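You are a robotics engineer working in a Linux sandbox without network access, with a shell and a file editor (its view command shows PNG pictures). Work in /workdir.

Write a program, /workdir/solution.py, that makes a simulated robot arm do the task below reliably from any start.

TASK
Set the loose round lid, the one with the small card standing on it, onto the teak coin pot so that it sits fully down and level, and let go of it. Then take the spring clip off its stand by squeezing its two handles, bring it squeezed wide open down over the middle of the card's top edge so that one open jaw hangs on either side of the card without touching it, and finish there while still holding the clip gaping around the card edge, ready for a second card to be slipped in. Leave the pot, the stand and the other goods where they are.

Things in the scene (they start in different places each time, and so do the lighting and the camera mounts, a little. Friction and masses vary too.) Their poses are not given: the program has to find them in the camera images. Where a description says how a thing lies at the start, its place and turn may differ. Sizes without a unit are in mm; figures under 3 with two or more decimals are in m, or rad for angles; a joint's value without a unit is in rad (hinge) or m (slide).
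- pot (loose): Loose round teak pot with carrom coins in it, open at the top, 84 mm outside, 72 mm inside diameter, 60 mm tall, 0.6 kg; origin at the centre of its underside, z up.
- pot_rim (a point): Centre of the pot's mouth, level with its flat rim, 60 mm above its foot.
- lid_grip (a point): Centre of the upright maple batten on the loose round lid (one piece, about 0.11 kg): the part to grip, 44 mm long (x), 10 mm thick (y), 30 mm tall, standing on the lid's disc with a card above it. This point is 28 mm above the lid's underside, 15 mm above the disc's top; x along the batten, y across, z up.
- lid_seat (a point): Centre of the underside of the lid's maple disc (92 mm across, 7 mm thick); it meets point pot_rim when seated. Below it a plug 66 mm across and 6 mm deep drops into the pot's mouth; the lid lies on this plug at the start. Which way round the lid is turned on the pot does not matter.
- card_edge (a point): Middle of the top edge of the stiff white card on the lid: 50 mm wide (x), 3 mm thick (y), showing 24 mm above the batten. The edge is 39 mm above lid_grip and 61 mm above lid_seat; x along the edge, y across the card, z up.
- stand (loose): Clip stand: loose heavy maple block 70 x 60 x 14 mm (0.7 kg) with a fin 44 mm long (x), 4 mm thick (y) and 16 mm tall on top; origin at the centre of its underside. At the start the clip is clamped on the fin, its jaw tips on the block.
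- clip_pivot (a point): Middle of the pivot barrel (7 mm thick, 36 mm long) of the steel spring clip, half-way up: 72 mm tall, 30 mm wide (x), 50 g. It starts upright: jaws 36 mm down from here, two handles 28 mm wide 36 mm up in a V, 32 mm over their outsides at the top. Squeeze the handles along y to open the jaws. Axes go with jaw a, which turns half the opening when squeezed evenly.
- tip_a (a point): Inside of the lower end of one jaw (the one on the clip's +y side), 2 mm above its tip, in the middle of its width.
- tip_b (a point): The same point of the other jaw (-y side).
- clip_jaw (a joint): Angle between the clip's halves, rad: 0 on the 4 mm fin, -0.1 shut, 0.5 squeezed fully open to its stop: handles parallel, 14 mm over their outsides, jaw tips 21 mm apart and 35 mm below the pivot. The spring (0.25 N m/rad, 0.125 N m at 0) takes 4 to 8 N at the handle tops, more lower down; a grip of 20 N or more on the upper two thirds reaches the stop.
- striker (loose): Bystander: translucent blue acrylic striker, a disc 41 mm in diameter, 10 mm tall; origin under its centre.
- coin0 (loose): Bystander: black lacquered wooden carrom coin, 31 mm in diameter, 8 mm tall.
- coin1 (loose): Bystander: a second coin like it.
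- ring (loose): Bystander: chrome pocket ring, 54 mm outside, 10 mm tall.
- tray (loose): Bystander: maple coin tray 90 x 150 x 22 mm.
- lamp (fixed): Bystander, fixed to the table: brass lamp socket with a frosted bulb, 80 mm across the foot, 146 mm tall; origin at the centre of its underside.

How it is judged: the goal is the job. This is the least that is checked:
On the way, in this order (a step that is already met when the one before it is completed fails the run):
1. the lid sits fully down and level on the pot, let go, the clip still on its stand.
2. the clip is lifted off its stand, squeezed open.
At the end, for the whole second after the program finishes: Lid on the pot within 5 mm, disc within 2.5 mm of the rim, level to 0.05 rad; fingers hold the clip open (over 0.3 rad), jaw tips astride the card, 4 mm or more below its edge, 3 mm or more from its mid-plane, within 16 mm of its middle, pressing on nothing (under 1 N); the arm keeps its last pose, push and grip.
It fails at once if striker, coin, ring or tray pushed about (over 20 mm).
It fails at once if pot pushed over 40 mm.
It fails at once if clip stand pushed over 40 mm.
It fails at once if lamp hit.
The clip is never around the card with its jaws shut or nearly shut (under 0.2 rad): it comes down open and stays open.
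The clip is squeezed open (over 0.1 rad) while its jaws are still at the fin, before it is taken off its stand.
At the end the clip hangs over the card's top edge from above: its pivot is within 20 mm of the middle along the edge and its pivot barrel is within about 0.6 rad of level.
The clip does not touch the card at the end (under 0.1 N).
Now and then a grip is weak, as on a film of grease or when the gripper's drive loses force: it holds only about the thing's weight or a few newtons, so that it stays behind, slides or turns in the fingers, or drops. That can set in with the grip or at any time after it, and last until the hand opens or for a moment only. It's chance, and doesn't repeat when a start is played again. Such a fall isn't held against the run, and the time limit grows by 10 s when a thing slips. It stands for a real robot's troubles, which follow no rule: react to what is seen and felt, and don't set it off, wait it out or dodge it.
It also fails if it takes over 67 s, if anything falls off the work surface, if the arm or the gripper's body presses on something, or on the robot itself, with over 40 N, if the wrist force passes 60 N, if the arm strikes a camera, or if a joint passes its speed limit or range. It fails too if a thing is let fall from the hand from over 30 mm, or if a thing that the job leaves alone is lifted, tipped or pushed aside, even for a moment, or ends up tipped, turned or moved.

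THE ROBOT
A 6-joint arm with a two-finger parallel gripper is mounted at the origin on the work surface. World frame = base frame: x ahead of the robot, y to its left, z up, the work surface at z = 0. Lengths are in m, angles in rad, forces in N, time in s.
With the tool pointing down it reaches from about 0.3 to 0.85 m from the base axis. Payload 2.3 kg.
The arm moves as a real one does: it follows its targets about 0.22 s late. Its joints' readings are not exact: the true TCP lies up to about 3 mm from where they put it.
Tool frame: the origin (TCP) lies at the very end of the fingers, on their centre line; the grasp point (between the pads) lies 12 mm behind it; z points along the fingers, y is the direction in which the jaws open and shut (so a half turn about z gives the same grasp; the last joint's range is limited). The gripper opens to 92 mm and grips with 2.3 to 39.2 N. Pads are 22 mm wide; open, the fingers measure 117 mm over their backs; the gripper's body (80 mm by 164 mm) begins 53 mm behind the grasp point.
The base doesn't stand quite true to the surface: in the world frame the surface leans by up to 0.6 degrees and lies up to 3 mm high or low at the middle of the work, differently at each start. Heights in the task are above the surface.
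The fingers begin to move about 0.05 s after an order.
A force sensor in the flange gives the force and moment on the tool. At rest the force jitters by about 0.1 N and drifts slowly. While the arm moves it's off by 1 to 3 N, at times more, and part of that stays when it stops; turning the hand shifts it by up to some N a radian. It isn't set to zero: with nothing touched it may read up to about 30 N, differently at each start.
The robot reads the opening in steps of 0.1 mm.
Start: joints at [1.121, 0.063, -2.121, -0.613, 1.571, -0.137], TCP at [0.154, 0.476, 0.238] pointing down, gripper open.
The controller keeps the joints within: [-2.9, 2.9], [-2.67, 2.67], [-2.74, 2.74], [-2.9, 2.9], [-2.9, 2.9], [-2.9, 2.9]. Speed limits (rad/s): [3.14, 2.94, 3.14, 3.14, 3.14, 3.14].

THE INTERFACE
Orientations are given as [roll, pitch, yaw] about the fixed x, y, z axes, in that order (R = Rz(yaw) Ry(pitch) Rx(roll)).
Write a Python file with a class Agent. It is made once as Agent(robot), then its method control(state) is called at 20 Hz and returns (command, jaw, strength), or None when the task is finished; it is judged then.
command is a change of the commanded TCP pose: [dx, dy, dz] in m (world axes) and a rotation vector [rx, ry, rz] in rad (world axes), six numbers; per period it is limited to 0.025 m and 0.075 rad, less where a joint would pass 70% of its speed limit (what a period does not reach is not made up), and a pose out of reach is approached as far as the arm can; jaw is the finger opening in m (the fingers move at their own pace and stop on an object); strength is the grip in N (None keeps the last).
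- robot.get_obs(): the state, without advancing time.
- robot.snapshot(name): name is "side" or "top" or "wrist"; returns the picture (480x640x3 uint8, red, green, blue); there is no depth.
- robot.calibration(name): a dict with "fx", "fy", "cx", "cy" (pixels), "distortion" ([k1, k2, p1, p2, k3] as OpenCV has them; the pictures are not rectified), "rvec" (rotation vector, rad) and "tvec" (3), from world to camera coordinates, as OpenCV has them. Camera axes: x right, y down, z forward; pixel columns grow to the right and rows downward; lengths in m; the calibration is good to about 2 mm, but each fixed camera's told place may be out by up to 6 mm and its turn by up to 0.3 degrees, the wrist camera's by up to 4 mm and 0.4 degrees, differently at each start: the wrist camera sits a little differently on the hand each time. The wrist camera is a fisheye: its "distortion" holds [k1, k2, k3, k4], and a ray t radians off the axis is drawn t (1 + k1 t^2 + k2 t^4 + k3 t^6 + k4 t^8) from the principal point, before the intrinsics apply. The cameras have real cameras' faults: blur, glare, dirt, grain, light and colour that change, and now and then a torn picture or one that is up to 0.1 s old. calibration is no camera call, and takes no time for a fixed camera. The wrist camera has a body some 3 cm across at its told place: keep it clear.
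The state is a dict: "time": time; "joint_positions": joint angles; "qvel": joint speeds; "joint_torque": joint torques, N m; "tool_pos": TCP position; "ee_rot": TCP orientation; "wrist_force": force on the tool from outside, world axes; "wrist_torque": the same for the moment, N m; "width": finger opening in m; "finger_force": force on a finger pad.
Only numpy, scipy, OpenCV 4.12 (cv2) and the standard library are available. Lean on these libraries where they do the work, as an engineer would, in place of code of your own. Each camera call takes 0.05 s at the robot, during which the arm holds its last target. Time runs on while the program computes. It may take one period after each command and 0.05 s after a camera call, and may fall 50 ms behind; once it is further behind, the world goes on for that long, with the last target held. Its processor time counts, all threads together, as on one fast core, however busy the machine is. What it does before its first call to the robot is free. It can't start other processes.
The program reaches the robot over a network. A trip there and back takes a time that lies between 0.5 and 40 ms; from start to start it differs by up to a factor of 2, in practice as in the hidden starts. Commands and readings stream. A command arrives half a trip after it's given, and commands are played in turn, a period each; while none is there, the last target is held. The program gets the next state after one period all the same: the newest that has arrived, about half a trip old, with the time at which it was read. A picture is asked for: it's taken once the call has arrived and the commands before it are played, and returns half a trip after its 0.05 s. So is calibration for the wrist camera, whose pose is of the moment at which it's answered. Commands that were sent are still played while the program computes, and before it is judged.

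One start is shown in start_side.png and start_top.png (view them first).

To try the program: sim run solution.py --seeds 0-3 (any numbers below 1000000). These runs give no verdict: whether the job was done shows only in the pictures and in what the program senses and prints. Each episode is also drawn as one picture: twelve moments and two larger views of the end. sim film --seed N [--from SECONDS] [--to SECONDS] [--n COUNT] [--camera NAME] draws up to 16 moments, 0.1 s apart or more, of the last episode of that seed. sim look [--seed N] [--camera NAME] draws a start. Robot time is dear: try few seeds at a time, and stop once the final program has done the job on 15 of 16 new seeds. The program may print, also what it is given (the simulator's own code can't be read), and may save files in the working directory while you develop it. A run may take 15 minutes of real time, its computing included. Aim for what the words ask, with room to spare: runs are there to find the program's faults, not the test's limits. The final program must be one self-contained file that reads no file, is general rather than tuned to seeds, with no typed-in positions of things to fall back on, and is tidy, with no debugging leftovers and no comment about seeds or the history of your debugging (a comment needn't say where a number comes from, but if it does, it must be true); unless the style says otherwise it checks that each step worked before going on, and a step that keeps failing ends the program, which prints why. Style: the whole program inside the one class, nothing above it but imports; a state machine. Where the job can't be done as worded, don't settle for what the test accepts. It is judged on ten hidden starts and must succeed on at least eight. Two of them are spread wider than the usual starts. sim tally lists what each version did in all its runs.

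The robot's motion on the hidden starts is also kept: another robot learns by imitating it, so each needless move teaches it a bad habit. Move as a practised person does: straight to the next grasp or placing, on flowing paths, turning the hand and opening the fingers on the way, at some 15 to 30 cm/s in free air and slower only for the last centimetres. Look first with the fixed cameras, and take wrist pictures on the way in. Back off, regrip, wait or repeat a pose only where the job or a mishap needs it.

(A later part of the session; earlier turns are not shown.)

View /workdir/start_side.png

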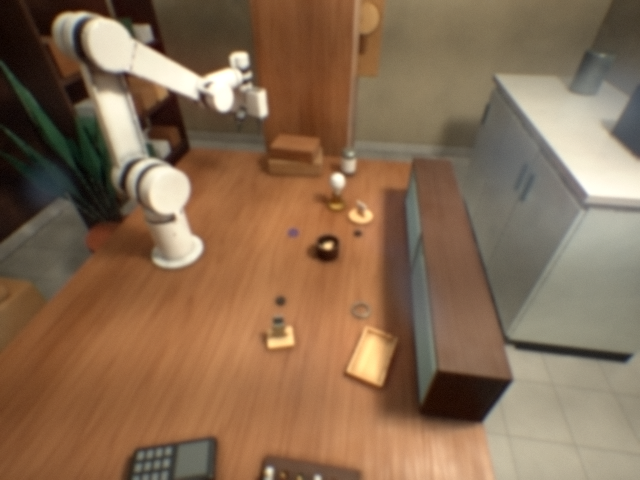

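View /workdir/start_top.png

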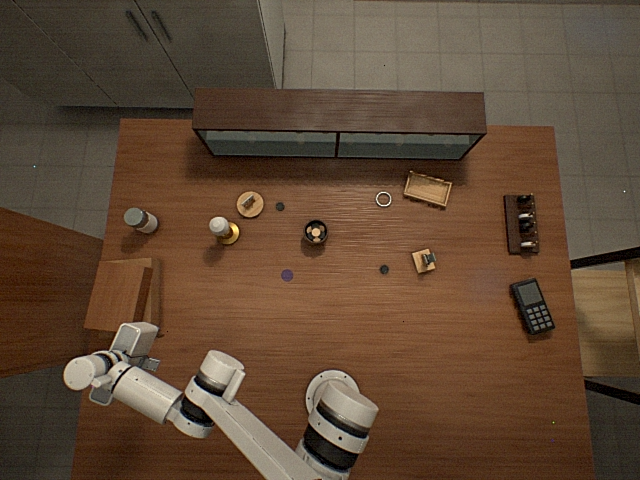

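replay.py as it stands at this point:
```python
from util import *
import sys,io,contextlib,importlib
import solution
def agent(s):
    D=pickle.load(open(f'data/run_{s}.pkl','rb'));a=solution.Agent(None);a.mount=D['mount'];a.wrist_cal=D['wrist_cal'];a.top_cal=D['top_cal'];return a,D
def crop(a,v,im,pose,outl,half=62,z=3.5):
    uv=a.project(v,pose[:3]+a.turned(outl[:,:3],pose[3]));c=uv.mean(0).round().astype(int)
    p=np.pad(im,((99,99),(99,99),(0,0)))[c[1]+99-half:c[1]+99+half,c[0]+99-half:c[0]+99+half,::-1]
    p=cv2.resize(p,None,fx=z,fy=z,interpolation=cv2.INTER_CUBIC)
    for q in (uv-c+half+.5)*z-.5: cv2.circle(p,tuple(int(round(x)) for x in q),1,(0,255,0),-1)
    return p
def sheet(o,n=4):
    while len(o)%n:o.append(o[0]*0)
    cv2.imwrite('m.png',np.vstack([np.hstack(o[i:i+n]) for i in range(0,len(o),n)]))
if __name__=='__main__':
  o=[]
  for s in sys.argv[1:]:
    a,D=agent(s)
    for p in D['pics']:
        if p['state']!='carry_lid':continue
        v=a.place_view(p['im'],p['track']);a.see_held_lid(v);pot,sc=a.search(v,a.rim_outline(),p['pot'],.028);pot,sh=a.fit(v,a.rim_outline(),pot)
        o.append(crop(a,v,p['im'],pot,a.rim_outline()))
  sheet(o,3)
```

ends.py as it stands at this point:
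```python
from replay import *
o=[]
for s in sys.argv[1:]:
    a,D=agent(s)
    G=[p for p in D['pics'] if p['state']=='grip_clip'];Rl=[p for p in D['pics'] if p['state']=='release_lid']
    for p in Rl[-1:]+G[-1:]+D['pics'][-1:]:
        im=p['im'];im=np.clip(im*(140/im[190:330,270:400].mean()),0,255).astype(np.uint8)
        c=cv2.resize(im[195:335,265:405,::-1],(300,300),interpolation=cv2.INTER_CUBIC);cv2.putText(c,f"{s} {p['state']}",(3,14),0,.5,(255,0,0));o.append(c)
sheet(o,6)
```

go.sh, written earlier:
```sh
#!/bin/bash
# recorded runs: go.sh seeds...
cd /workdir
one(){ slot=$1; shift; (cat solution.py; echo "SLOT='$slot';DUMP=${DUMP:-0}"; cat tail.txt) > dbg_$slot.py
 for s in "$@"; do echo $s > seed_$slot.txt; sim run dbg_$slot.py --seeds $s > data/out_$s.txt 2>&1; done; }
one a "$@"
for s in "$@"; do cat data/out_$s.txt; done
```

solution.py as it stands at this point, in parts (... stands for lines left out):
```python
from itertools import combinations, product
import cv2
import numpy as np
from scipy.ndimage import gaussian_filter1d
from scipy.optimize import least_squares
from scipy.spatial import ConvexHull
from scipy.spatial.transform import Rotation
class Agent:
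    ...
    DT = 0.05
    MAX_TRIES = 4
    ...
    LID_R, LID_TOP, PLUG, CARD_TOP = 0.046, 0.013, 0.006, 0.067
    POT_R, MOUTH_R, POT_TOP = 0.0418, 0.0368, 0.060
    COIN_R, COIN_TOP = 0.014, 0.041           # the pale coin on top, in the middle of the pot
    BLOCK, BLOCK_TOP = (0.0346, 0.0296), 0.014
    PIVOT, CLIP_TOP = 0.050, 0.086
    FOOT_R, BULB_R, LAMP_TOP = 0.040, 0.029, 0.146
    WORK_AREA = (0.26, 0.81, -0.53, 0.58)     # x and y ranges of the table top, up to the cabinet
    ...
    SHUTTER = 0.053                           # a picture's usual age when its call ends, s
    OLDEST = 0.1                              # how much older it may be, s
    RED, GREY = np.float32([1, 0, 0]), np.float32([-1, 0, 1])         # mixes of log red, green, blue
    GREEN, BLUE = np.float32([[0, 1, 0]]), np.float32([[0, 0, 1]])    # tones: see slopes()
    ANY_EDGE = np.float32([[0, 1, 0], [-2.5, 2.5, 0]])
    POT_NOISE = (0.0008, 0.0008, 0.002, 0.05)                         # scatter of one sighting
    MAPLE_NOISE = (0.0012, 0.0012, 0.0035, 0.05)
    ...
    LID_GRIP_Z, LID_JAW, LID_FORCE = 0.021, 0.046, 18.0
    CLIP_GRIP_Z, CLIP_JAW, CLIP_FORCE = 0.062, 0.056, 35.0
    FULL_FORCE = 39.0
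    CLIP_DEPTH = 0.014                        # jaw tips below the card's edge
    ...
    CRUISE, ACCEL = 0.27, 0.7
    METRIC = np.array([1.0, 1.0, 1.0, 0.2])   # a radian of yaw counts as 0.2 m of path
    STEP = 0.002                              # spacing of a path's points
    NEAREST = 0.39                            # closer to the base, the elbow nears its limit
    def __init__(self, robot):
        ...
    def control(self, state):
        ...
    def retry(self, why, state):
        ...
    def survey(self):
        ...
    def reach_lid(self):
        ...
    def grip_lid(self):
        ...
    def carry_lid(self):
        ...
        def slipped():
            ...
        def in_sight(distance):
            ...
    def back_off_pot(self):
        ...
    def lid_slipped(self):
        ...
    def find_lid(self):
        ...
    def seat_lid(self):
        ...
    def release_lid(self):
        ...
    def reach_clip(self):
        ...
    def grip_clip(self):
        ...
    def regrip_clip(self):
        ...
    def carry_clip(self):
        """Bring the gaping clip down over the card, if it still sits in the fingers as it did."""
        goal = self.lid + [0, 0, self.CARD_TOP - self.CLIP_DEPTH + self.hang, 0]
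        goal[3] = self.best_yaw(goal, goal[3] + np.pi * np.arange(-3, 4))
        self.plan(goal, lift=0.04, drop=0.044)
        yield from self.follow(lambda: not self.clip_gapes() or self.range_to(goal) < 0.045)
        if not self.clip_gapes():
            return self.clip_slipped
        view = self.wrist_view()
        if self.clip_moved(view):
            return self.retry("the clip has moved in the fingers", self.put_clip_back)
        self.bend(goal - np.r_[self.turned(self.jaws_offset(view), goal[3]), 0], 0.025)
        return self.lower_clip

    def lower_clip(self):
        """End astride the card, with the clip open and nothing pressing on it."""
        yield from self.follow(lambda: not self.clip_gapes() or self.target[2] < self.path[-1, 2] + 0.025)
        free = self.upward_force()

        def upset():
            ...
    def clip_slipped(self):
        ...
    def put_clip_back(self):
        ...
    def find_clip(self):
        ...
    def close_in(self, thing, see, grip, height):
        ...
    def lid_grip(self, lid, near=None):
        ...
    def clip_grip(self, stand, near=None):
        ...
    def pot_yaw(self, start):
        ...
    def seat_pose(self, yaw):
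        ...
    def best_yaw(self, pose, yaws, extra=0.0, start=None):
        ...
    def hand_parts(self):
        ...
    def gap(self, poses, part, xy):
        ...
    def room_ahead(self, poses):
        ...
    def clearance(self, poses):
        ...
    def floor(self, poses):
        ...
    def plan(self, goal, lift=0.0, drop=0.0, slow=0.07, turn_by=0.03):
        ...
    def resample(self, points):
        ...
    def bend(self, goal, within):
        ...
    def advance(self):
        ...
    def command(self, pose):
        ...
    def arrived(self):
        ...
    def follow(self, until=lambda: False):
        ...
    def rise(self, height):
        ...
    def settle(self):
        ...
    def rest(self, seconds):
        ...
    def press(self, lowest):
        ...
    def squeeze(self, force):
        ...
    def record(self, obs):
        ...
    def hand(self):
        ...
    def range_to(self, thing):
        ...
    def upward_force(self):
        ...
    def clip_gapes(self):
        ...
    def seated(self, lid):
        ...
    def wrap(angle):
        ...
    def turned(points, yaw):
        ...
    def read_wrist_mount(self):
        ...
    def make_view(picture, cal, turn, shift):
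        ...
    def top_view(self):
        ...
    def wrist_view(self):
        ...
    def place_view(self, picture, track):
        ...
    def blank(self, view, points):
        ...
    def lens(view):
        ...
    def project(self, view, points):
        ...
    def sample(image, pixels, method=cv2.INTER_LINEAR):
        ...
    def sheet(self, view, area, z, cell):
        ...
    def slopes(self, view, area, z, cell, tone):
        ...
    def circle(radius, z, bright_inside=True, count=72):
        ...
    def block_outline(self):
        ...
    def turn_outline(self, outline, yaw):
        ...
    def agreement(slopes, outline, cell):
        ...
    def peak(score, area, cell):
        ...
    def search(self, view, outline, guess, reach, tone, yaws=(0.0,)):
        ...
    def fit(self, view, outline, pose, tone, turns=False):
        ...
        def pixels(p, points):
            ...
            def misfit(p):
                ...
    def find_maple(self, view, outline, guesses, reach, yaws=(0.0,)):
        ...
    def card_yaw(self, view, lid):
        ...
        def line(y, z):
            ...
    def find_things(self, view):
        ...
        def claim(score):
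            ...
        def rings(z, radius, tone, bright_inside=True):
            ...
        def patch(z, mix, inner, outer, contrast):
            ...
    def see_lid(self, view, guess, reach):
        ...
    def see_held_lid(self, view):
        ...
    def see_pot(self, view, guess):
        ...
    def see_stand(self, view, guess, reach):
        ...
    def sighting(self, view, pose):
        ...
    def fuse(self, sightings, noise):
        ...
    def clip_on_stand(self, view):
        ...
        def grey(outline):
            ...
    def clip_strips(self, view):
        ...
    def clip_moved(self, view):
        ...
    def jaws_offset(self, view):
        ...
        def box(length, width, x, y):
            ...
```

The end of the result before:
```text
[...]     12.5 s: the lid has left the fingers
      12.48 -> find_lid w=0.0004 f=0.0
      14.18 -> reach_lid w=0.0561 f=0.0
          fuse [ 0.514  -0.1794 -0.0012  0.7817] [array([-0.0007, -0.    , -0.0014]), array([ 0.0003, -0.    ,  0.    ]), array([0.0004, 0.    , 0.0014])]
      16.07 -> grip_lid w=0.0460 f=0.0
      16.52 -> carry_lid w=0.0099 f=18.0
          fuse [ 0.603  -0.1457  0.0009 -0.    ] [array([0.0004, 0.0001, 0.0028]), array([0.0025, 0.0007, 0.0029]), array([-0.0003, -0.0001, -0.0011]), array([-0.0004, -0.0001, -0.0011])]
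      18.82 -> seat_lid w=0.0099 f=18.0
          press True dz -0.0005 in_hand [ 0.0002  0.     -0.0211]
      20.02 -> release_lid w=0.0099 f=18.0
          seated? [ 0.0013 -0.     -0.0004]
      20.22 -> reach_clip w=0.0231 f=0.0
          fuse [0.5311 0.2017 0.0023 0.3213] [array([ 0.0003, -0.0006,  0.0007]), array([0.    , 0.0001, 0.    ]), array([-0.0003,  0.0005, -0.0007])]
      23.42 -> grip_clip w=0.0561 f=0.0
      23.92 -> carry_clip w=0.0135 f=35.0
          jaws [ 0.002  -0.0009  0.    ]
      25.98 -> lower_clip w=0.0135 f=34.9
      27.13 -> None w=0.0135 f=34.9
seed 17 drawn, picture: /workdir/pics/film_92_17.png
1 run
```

```bash
cd /workdir; cat > judge.py <<'E'
from replay import *
import re
for s in sys.argv[1:]:
    a,D=agent(s);P=D['pics'];txt=open(f'data/out_{s}.txt').read()
    head=txt.splitlines()[0];mis=re.findall(r'\d s: (.*)',txt);pk=re.search(r"wrist_N': ([\d.]+)",txt).group(1)
    G=[p for p in P if p['state']=='grip_clip']
    if not G or P[-1]['state']!='lower_clip': print(head,'NOT FINISHED',mis);continue
    g=a.place_view(G[-1]['im'],G[-1]['track']);st=a.see_stand(g,G[-1]['stand'],.008)
    v=a.place_view(P[-1]['im'],P[-1]['track']);h=v['hand'];j=a.jaws_offset(v)
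    a.blank(v,h[:3]+a.turned(np.array([[x,y,z] for x in(-.02,.022) for y in(-.014,.014) for z in(0,-.05)]),h[3]))
    lid=a.see_lid(v,P[-1]['lid'],.008)
    if lid is None or st is None: print(head,'unmeasured',lid,st,mis);continue
    rel=a.turned(lid[:3]-h[:3],-h[3])-j;hang=g['hand'][2]-st[2]-.014-.001
    dz=re.findall(r'dz (\S+)',txt)[-1]
    print(head[:24],'F',pk,'| lid-pot %.1f touch dz %.1f | card-jaws along %.1f across %.1f depth %.1f w %.1f | stand moved %.1f'%(np.linalg.norm((lid-P[-1]['pot'])[:2])*1e3,float(dz)*1e3,rel[0]*1e3,rel[1]*1e3,(rel[2]+.067+hang)*1e3,P[-1]['track'][-1]['width']*1e3,np.linalg.norm((st-G[-1]['stand'])[:2])*1e3),mis)
E
./go.sh $(seq 100 107) >/dev/null; python3 judge.py $(seq 100 107); python3 ends.py $(seq 100 107)
```

View /workdir/m.png

```text
seed 100: ran (20.42 s,  F 9.46 | lid-pot 0.5 touch dz -1.4 | card-jaws along 0.1 across -1.8 depth 17.0 w 13.5 | stand moved 0.3 []
seed 101: ran (17.98 s,  F 12.17 | lid-pot 0.8 touch dz 0.2 | card-jaws along -0.8 across -0.9 depth 14.9 w 13.4 | stand moved 0.3 []
seed 102: ran (19.47 s,  F 12.88 | lid-pot 2.1 touch dz -0.2 | card-jaws along 1.4 across -0.6 depth 15.9 w 13.5 | stand moved 0.2 []
seed 103: ran (17.61 s,  F 13.15 | lid-pot 1.3 touch dz -0.5 | card-jaws along 0.3 across -0.8 depth 15.1 w 13.5 | stand moved 0.6 []
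seed 104: ran (16.47 s,  F 8.58 | lid-pot 1.7 touch dz 0.3 | card-jaws along -0.2 across -1.5 depth 13.5 w 13.5 | stand moved 0.5 []
seed 105: ran (17.76 s,  F 11.06 | lid-pot 0.9 touch dz -0.7 | card-jaws along -0.5 across 0.3 depth 16.0 w 13.5 | stand moved 0.2 []
seed 106: ran (19.85 s,  F 9.95 | lid-pot 0.9 touch dz -0.4 | card-jaws along -0.3 across 0.4 depth 12.8 w 13.5 | stand moved 0.5 []
seed 107: ran (17.57 s,  F 9.91 | lid-pot 1.6 touch dz -0.6 | card-jaws along 0.5 across -0.3 depth 17.6 w 13.5 | stand moved 1.0 []
```

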